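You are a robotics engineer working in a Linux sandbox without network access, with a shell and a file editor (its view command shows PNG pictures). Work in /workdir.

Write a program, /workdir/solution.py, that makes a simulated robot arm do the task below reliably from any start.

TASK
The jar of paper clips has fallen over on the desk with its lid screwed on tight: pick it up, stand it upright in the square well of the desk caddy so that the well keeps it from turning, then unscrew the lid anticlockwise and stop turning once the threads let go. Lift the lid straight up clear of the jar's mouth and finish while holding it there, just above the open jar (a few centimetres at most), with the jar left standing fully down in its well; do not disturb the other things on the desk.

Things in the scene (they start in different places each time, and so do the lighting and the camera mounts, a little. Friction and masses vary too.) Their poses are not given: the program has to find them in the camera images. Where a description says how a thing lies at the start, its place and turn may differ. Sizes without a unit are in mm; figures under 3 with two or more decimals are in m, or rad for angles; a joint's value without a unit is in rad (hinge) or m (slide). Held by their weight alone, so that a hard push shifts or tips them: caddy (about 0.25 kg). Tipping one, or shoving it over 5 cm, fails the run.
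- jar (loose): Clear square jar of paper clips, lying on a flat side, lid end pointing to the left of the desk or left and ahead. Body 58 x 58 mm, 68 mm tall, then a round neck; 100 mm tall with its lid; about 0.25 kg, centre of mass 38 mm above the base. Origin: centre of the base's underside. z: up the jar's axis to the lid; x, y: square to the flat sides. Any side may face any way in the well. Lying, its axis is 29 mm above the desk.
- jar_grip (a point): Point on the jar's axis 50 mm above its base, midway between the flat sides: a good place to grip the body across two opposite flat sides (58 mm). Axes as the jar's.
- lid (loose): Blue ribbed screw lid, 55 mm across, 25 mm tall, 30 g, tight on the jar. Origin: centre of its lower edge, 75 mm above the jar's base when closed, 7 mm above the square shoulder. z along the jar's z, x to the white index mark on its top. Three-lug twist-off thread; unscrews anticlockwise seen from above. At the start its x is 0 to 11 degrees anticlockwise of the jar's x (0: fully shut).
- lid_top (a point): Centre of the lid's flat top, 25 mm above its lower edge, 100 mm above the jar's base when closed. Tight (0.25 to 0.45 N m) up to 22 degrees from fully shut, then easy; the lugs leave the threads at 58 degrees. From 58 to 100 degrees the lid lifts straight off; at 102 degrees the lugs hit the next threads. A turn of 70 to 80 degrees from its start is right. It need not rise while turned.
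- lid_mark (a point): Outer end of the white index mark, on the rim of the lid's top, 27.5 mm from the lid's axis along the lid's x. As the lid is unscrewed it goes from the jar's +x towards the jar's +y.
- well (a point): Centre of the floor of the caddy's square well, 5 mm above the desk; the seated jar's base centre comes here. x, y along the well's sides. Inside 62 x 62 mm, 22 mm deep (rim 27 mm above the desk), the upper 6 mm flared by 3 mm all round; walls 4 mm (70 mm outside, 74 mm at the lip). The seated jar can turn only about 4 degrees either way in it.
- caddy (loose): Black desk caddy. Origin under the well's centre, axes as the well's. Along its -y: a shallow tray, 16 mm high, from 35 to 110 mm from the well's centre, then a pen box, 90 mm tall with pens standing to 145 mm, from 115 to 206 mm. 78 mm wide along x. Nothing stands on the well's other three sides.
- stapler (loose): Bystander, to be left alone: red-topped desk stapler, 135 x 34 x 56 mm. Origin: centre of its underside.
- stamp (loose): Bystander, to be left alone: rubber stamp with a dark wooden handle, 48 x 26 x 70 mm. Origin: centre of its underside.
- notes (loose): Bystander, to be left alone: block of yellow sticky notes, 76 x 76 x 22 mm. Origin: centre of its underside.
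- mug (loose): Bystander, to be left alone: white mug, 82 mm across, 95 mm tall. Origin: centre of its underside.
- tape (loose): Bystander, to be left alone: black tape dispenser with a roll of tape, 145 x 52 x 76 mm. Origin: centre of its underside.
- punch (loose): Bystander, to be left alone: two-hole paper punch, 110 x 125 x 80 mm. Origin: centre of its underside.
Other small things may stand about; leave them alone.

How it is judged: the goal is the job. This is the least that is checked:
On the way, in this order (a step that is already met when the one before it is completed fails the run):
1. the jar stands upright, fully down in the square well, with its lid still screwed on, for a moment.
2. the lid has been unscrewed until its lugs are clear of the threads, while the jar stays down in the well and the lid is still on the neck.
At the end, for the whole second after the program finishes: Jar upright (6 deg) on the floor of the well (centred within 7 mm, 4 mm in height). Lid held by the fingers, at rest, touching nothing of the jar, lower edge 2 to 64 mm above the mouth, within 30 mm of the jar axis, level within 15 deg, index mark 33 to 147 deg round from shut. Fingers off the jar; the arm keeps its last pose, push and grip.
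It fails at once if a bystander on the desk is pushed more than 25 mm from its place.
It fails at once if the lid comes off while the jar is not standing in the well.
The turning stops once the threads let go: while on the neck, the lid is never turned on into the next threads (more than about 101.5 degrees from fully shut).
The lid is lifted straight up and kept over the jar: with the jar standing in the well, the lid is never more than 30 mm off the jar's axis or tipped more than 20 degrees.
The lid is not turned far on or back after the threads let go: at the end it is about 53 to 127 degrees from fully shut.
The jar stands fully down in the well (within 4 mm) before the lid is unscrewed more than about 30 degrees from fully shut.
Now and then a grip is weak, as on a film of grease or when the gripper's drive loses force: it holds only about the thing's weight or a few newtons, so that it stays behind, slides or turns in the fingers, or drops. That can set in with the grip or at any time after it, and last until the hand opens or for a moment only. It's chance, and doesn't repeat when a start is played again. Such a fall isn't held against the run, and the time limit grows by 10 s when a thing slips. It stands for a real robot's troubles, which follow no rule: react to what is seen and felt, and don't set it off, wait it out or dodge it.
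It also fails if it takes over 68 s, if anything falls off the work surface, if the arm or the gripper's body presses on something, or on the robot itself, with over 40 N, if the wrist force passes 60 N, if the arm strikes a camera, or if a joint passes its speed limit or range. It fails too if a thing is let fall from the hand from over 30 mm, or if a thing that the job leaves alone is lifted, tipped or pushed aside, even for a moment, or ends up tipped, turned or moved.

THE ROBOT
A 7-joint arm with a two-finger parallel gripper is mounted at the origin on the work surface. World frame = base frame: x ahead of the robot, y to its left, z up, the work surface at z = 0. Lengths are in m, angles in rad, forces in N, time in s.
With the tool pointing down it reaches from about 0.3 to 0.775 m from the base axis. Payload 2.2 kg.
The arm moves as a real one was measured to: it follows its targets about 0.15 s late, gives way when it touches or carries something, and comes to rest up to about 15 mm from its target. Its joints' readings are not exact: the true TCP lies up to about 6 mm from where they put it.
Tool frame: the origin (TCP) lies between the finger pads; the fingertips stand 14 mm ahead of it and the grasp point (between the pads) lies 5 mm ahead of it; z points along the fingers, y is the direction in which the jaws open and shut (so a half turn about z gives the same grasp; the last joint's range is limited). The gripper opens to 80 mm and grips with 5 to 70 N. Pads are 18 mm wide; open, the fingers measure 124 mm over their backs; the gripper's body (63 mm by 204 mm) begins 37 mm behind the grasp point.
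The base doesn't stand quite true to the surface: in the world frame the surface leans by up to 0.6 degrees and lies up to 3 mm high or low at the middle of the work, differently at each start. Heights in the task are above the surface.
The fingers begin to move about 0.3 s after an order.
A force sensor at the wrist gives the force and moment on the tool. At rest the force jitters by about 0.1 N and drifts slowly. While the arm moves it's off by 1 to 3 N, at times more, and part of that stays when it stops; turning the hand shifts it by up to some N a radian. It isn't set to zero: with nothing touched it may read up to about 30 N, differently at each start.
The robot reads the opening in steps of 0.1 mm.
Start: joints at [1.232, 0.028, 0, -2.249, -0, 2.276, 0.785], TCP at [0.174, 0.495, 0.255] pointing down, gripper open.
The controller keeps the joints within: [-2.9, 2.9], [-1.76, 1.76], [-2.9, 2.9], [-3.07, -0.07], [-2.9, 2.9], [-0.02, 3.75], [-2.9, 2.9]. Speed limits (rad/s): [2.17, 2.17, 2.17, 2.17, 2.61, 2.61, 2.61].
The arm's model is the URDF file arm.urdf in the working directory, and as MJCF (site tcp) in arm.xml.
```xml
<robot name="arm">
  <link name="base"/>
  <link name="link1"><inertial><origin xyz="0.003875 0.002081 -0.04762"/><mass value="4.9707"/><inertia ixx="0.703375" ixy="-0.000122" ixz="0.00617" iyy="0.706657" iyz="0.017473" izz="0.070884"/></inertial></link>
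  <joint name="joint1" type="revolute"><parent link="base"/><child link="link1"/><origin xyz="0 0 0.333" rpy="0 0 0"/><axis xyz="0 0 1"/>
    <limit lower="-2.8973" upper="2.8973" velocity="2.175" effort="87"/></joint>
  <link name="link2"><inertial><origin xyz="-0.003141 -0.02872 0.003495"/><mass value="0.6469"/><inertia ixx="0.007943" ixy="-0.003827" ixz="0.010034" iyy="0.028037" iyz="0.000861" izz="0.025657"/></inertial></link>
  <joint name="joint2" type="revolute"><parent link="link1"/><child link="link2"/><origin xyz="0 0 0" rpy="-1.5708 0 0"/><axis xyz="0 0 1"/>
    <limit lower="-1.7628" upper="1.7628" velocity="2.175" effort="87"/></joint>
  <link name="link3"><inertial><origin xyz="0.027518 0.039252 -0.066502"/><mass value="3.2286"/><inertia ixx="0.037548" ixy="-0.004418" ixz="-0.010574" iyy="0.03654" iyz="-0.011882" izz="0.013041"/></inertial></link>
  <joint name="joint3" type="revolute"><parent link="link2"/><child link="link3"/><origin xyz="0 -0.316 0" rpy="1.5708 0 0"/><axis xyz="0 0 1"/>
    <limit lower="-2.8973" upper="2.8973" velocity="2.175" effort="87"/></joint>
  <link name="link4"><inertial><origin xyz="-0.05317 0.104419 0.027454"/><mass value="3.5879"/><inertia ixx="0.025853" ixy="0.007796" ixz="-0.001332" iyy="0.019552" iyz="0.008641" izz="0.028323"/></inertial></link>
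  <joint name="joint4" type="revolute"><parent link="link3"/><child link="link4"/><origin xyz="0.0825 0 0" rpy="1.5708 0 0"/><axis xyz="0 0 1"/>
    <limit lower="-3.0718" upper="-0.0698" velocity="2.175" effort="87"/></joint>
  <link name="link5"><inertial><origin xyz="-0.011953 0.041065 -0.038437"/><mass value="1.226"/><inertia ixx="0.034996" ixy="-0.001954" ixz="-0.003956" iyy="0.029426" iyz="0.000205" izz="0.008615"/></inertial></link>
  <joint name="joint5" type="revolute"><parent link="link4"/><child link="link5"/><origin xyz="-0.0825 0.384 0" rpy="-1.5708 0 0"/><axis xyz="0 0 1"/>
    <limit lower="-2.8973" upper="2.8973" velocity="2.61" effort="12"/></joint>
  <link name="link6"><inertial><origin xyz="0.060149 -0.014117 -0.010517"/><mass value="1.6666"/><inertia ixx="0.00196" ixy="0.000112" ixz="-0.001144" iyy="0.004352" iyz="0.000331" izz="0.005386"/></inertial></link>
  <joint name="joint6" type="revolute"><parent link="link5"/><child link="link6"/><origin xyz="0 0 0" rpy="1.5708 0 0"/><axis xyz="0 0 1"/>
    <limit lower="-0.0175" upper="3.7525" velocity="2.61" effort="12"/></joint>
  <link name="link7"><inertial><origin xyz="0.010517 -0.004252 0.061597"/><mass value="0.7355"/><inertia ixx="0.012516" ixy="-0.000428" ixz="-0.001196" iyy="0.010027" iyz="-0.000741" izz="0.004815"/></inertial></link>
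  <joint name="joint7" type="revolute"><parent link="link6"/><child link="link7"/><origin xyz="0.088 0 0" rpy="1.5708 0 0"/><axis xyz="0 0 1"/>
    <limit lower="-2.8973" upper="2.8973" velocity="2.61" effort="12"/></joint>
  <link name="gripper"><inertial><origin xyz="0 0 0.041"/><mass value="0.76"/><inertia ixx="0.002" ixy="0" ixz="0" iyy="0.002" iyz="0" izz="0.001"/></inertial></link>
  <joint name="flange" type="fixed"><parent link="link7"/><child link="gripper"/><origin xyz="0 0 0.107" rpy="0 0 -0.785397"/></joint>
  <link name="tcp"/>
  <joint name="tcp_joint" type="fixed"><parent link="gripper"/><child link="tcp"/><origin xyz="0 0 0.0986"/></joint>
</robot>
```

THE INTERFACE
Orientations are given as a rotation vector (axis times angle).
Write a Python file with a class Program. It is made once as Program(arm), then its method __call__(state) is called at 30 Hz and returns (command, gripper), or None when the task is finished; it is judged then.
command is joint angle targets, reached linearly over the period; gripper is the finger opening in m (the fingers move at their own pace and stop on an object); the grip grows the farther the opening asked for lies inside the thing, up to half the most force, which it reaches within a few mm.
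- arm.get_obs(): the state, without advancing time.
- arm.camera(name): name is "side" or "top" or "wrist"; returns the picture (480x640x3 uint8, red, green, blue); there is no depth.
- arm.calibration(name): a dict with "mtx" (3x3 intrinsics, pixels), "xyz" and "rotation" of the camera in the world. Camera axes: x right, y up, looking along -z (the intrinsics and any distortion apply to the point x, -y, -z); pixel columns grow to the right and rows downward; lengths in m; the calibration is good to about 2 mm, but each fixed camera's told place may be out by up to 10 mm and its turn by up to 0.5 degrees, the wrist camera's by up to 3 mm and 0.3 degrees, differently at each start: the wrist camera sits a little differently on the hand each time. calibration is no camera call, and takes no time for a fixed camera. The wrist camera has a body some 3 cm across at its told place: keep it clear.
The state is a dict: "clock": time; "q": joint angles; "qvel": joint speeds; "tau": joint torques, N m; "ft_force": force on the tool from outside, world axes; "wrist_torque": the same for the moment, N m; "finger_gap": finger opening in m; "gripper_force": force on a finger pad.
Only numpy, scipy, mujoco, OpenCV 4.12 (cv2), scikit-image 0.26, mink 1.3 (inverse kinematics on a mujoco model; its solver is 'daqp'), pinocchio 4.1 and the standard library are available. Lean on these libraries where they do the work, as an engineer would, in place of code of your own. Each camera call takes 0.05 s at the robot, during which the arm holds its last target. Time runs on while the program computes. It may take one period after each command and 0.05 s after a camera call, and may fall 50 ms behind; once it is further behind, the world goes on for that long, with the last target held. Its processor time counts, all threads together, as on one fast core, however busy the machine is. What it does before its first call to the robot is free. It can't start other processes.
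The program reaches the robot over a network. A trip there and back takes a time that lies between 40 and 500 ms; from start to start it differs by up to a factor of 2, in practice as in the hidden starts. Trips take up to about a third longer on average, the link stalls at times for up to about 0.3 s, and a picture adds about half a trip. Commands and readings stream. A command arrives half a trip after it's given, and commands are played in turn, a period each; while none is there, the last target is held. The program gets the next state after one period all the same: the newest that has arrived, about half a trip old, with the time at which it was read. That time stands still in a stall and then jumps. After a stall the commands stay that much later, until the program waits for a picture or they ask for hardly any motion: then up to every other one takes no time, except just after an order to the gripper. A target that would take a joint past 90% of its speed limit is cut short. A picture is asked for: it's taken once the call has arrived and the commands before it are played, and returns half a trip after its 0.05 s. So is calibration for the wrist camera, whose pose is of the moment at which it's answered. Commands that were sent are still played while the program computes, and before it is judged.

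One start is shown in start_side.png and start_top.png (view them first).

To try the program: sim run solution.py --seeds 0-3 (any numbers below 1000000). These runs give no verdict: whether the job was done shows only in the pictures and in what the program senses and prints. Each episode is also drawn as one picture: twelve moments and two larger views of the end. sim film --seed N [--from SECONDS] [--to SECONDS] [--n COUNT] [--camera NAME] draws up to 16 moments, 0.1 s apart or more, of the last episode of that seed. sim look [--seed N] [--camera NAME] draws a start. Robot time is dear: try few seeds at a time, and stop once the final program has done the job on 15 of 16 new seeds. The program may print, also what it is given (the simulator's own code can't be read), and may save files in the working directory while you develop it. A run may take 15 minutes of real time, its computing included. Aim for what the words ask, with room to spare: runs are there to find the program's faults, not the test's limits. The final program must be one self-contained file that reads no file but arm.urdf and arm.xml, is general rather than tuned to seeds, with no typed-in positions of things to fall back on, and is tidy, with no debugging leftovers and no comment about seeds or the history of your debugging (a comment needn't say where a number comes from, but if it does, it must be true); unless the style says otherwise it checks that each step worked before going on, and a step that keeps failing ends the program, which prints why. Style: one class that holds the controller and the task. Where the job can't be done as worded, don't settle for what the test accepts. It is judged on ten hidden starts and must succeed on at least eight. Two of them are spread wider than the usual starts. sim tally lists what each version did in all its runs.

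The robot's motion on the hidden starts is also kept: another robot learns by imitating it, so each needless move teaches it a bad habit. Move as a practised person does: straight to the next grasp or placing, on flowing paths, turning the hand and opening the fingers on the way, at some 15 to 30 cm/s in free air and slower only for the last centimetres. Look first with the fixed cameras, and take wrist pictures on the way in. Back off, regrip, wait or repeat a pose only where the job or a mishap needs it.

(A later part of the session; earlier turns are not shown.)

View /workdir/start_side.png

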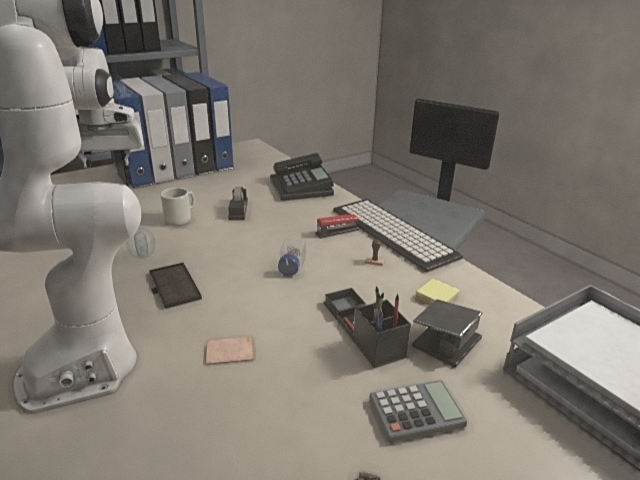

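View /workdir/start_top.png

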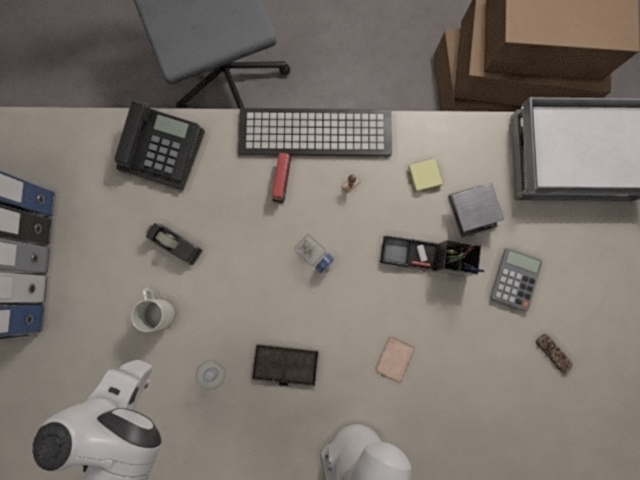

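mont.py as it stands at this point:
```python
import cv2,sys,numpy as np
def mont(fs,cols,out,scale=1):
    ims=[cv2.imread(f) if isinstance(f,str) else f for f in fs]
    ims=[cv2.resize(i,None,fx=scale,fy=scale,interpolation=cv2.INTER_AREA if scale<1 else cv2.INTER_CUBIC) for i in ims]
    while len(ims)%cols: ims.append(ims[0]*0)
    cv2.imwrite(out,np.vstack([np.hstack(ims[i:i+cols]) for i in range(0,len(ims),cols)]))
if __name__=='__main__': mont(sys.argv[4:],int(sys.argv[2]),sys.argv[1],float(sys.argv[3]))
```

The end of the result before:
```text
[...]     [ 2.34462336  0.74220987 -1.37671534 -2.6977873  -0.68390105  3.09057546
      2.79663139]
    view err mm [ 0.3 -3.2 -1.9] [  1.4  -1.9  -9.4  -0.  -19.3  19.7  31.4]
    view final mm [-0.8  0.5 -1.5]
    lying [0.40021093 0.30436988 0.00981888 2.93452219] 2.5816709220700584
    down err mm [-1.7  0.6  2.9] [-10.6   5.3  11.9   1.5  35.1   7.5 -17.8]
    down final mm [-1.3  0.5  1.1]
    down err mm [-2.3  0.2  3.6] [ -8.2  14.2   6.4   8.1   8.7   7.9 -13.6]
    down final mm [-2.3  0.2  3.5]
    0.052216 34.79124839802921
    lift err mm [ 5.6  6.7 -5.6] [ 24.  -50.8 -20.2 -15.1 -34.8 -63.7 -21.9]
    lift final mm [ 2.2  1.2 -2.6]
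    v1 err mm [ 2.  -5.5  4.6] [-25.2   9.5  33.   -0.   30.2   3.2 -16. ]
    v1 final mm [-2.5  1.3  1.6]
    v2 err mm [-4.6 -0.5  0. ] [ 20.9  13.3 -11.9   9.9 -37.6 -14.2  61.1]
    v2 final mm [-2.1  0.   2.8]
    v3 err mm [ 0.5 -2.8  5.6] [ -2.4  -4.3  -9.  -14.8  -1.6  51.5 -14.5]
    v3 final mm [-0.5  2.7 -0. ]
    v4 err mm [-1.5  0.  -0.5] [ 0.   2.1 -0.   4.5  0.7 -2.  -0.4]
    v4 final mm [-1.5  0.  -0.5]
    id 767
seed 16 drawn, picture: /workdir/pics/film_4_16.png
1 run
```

```bash
cd /workdir; cat > show.py <<'E'
import pickle,sys,cv2
from mont import mont
L,P=pickle.load(open(f'd/exp_{sys.argv[1]}.pkl','rb'))
ims=[]
for i,p in enumerate(P):
    if p['name']=='wrist' and p['tag']:
        im=p['image'][...,::-1].copy(); cv2.putText(im,f"{i} {p['tag']}",(3,20),0,.7,(0,0,255),2); ims.append(im)
mont(ims,3,sys.argv[2],1)
E
python show.py 51 m.png; python show.py 767 m2.png
```

View /workdir/m.png

View /workdir/m2.png

View /workdir/pics/film_3_2.png

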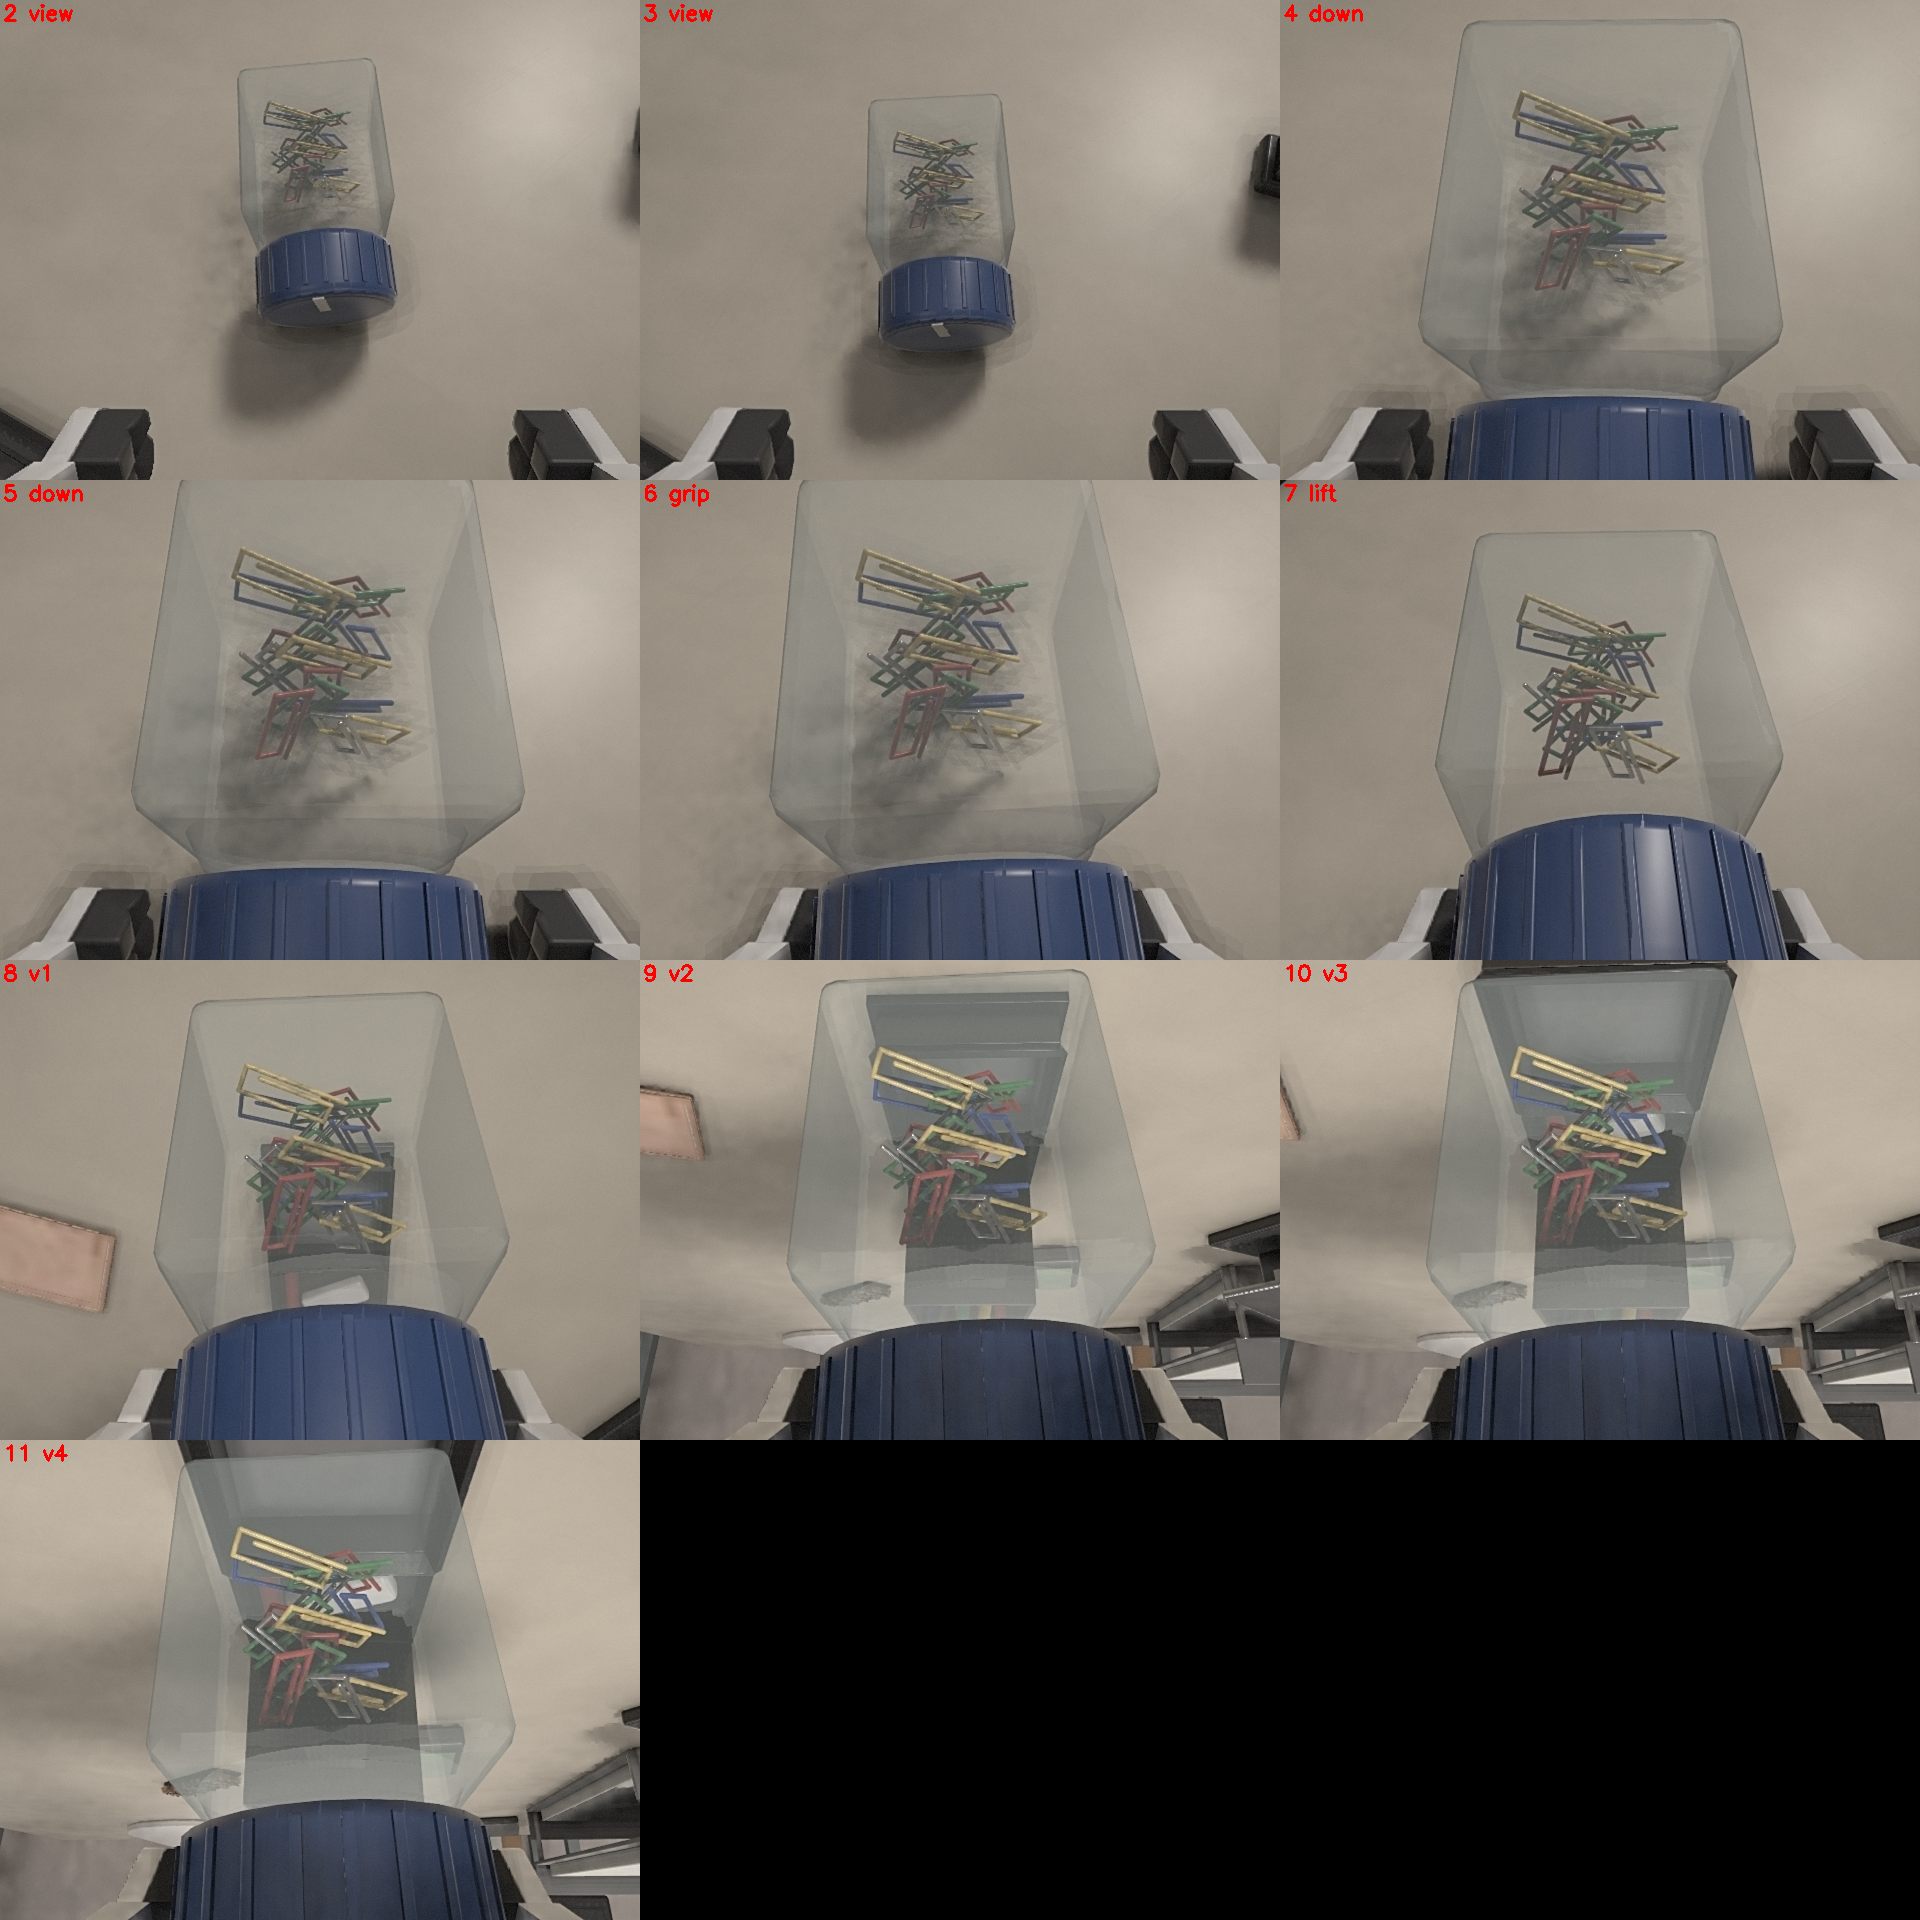

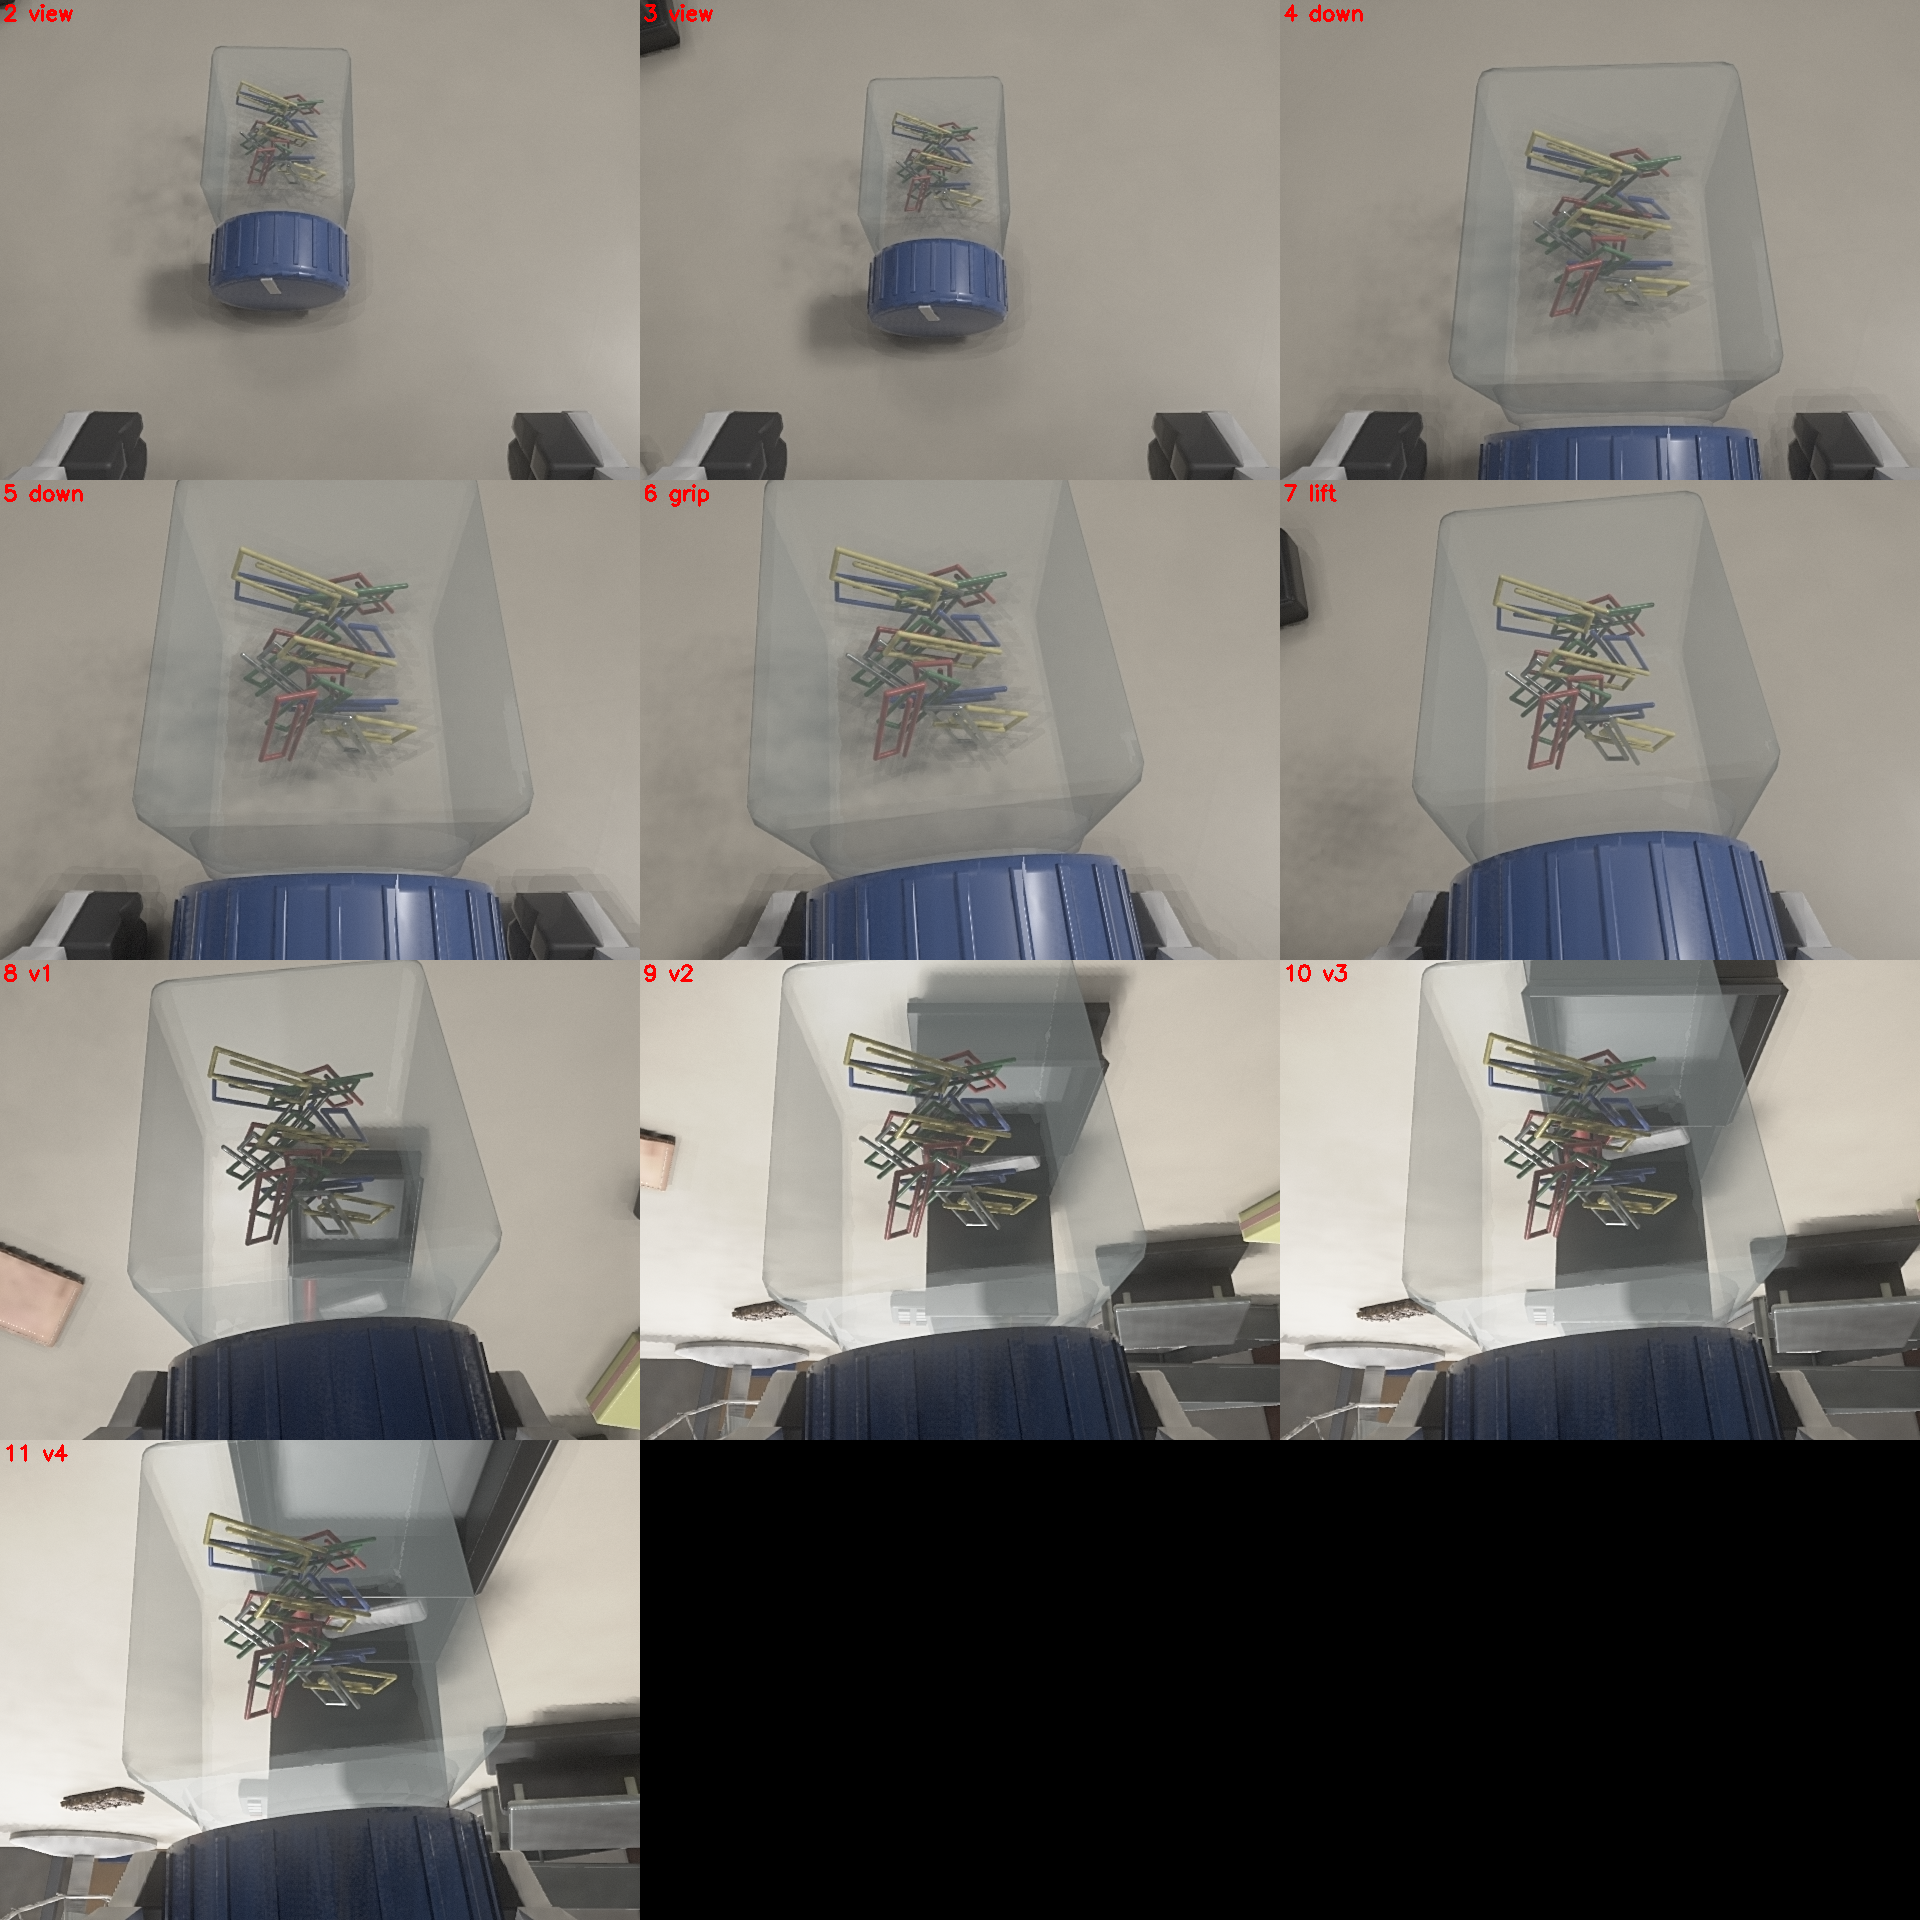

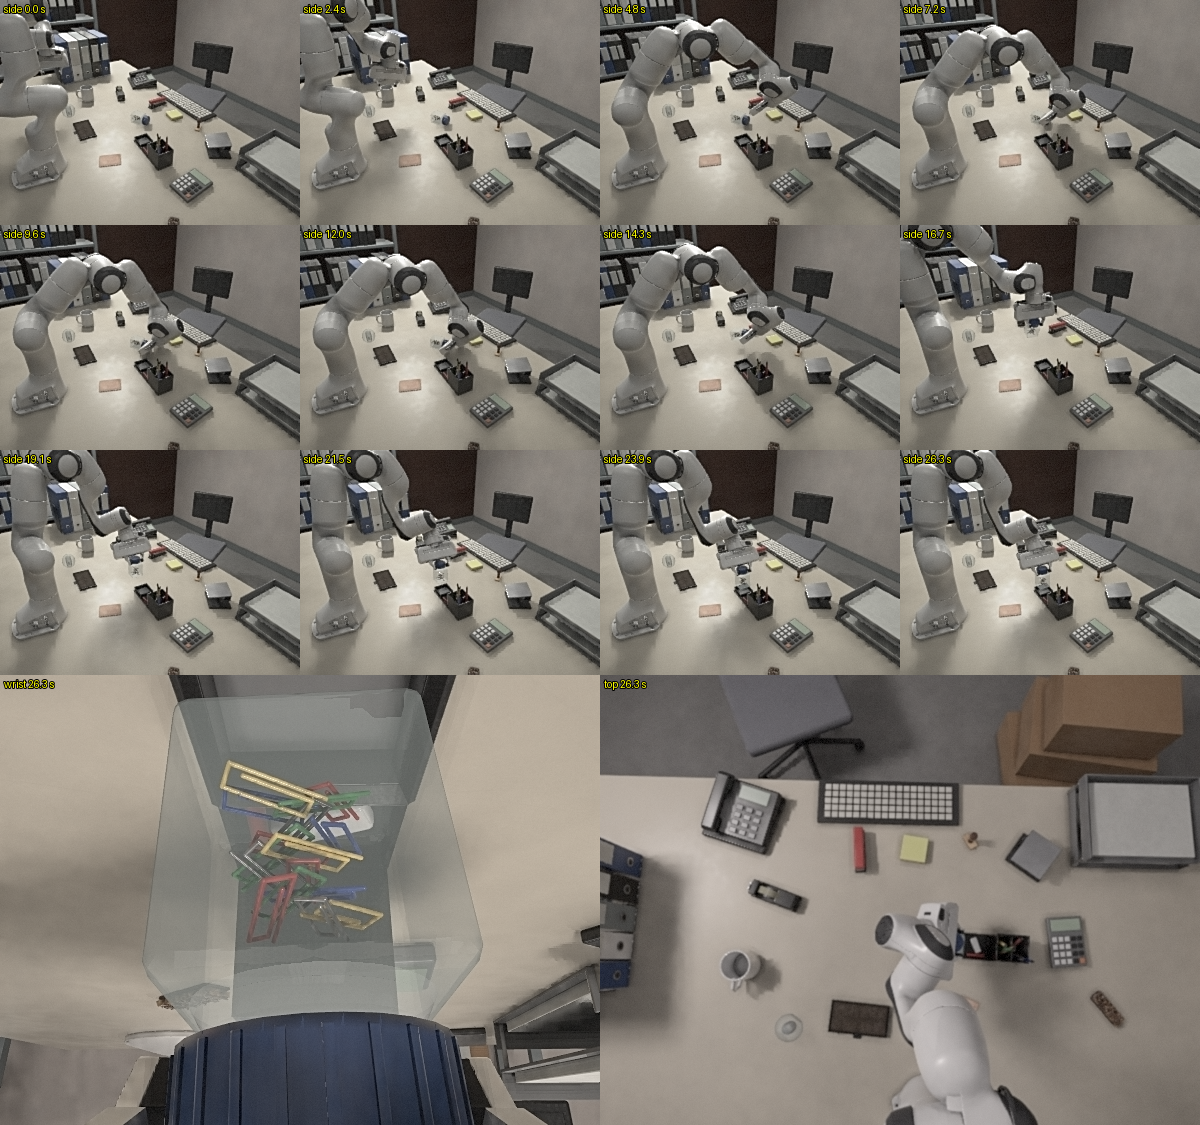

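```bash
cd /workdir; cat > plot.py <<'E'
import numpy as np,cv2
COL=[(0,0,220),(0,150,0),(220,0,0),(0,160,220),(200,0,200),(160,160,0),(0,0,0)]
def plot(t,series,out,tags=None,W=1800,H=230):
    im=np.full((H*len(series),W,3),255,np.uint8); X=60+(t-t[0])/(t[-1]-t[0])*(W-70)
    for k,(name,Y) in enumerate(series):
        Y=np.asarray(Y,float).reshape(len(t),-1); lo,hi=Y.min(),Y.max()+1e-9
        f=lambda y:k*H+H-15-(y-lo)/(hi-lo)*(H-30)
        for y in np.linspace(lo,hi,5): cv2.line(im,(60,int(f(y))),(W,int(f(y))),(225,)*3); cv2.putText(im,'%.3g'%y,(0,int(f(y))+4),0,.4,(0,0,0))
        if lo<0<hi: cv2.line(im,(60,int(f(0))),(W,int(f(0))),(150,)*3)
        for s in range(int(t[0])+1,int(t[-1])+1):
            x=int(np.interp(s,t,X)); cv2.line(im,(x,k*H),(x,k*H+H),(235,)*3); cv2.putText(im,str(s),(x,k*H+H-2),0,.35,(0,0,0))
        for j in range(Y.shape[1]): cv2.polylines(im,[np.c_[X,f(Y[:,j])].astype(np.int32)],False,COL[j],1,cv2.LINE_AA)
        cv2.putText(im,name,(70,k*H+24),0,.5,(0,0,0))
    if tags:
        for i in range(len(t)):
            if i==0 or tags[i]!=tags[i-1]: cv2.line(im,(int(X[i]),0),(int(X[i]),len(im)),(170,170,255)); cv2.putText(im,tags[i],(int(X[i]),10),0,.4,(0,0,200))
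    cv2.imwrite(out,im)
E
python - <<'E'
import pickle,numpy as np,cv2
from plot import plot
from mont import mont
L,P=pickle.load(open('d/exp_51.pkl','rb'))
g=lambda k:np.array([l[k] for l in L]); t=g('clock')
print(np.round(np.diff(t)[:60],3)); print(np.unique(np.round(np.diff(t),3),return_counts=True))
e=g('cmd')-g('q'); 
n=len(t); ed=np.roll(g('cmd'),8,0)-g('q'); ed[:8]=0
plot(t,[('cmd(-8)-q 1-4',ed[:,:4]*1e3),('5-7',ed[:,4:]*1e3),('qvel',g('qvel')),('F',g('ft_force')-g('ft_force')[0]),('M',g('wrist_torque')-g('wrist_torque')[0]),('gap/force',np.c_[g('finger_gap')*1e3,g('gripper_force')])],'m.png',[l['tag'] for l in L])
L2,P2=pickle.load(open('d/exp_767.pkl','rb'))
def en(im):
    return cv2.createCLAHE(6,(4,4)).apply(cv2.cvtColor(im,cv2.COLOR_RGB2GRAY))[...,None].repeat(3,2)
mont([en(P2[4]['image']),en(P[9]['image']),en(P2[9]['image']),en(P2[10]['image'])],2,'m2.png',1.5)
E
```

View /workdir/m.png

View /workdir/m2.png

```text
[1.017 0.033 0.033 0.033 0.033 0.008 0.033 0.05  0.033 0.033 0.033 0.033
 0.033 0.008 0.033 0.067 0.025 0.033 0.042 0.033 0.033 0.033 0.033 0.033
 0.033 0.033 0.033 0.033 0.033 0.033 0.033 0.042 0.033 0.017 0.025 0.033
 0.05  0.025 0.017 0.033 0.042 0.042 0.033 0.042 0.033 0.033 0.033 0.025
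 0.033 0.042 0.033 0.033 0.033 0.033 0.033 0.033 0.033 0.033 0.042 0.033]
(array([0.   , 0.008, 0.017, 0.025, 0.033, 0.042, 0.05 , 0.058, 0.067,
       0.075, 0.083, 0.117, 0.158, 0.175, 0.192, 0.325, 0.333, 0.35 ,
       0.375, 0.383, 0.4  , 1.017]), array([ 20,  24,  40,  70, 318,  60,  28,  16,   5,   4,   5,   1,   1,
         1,   1,   3,   2,   1,   1,   1,   1,   1]))
```

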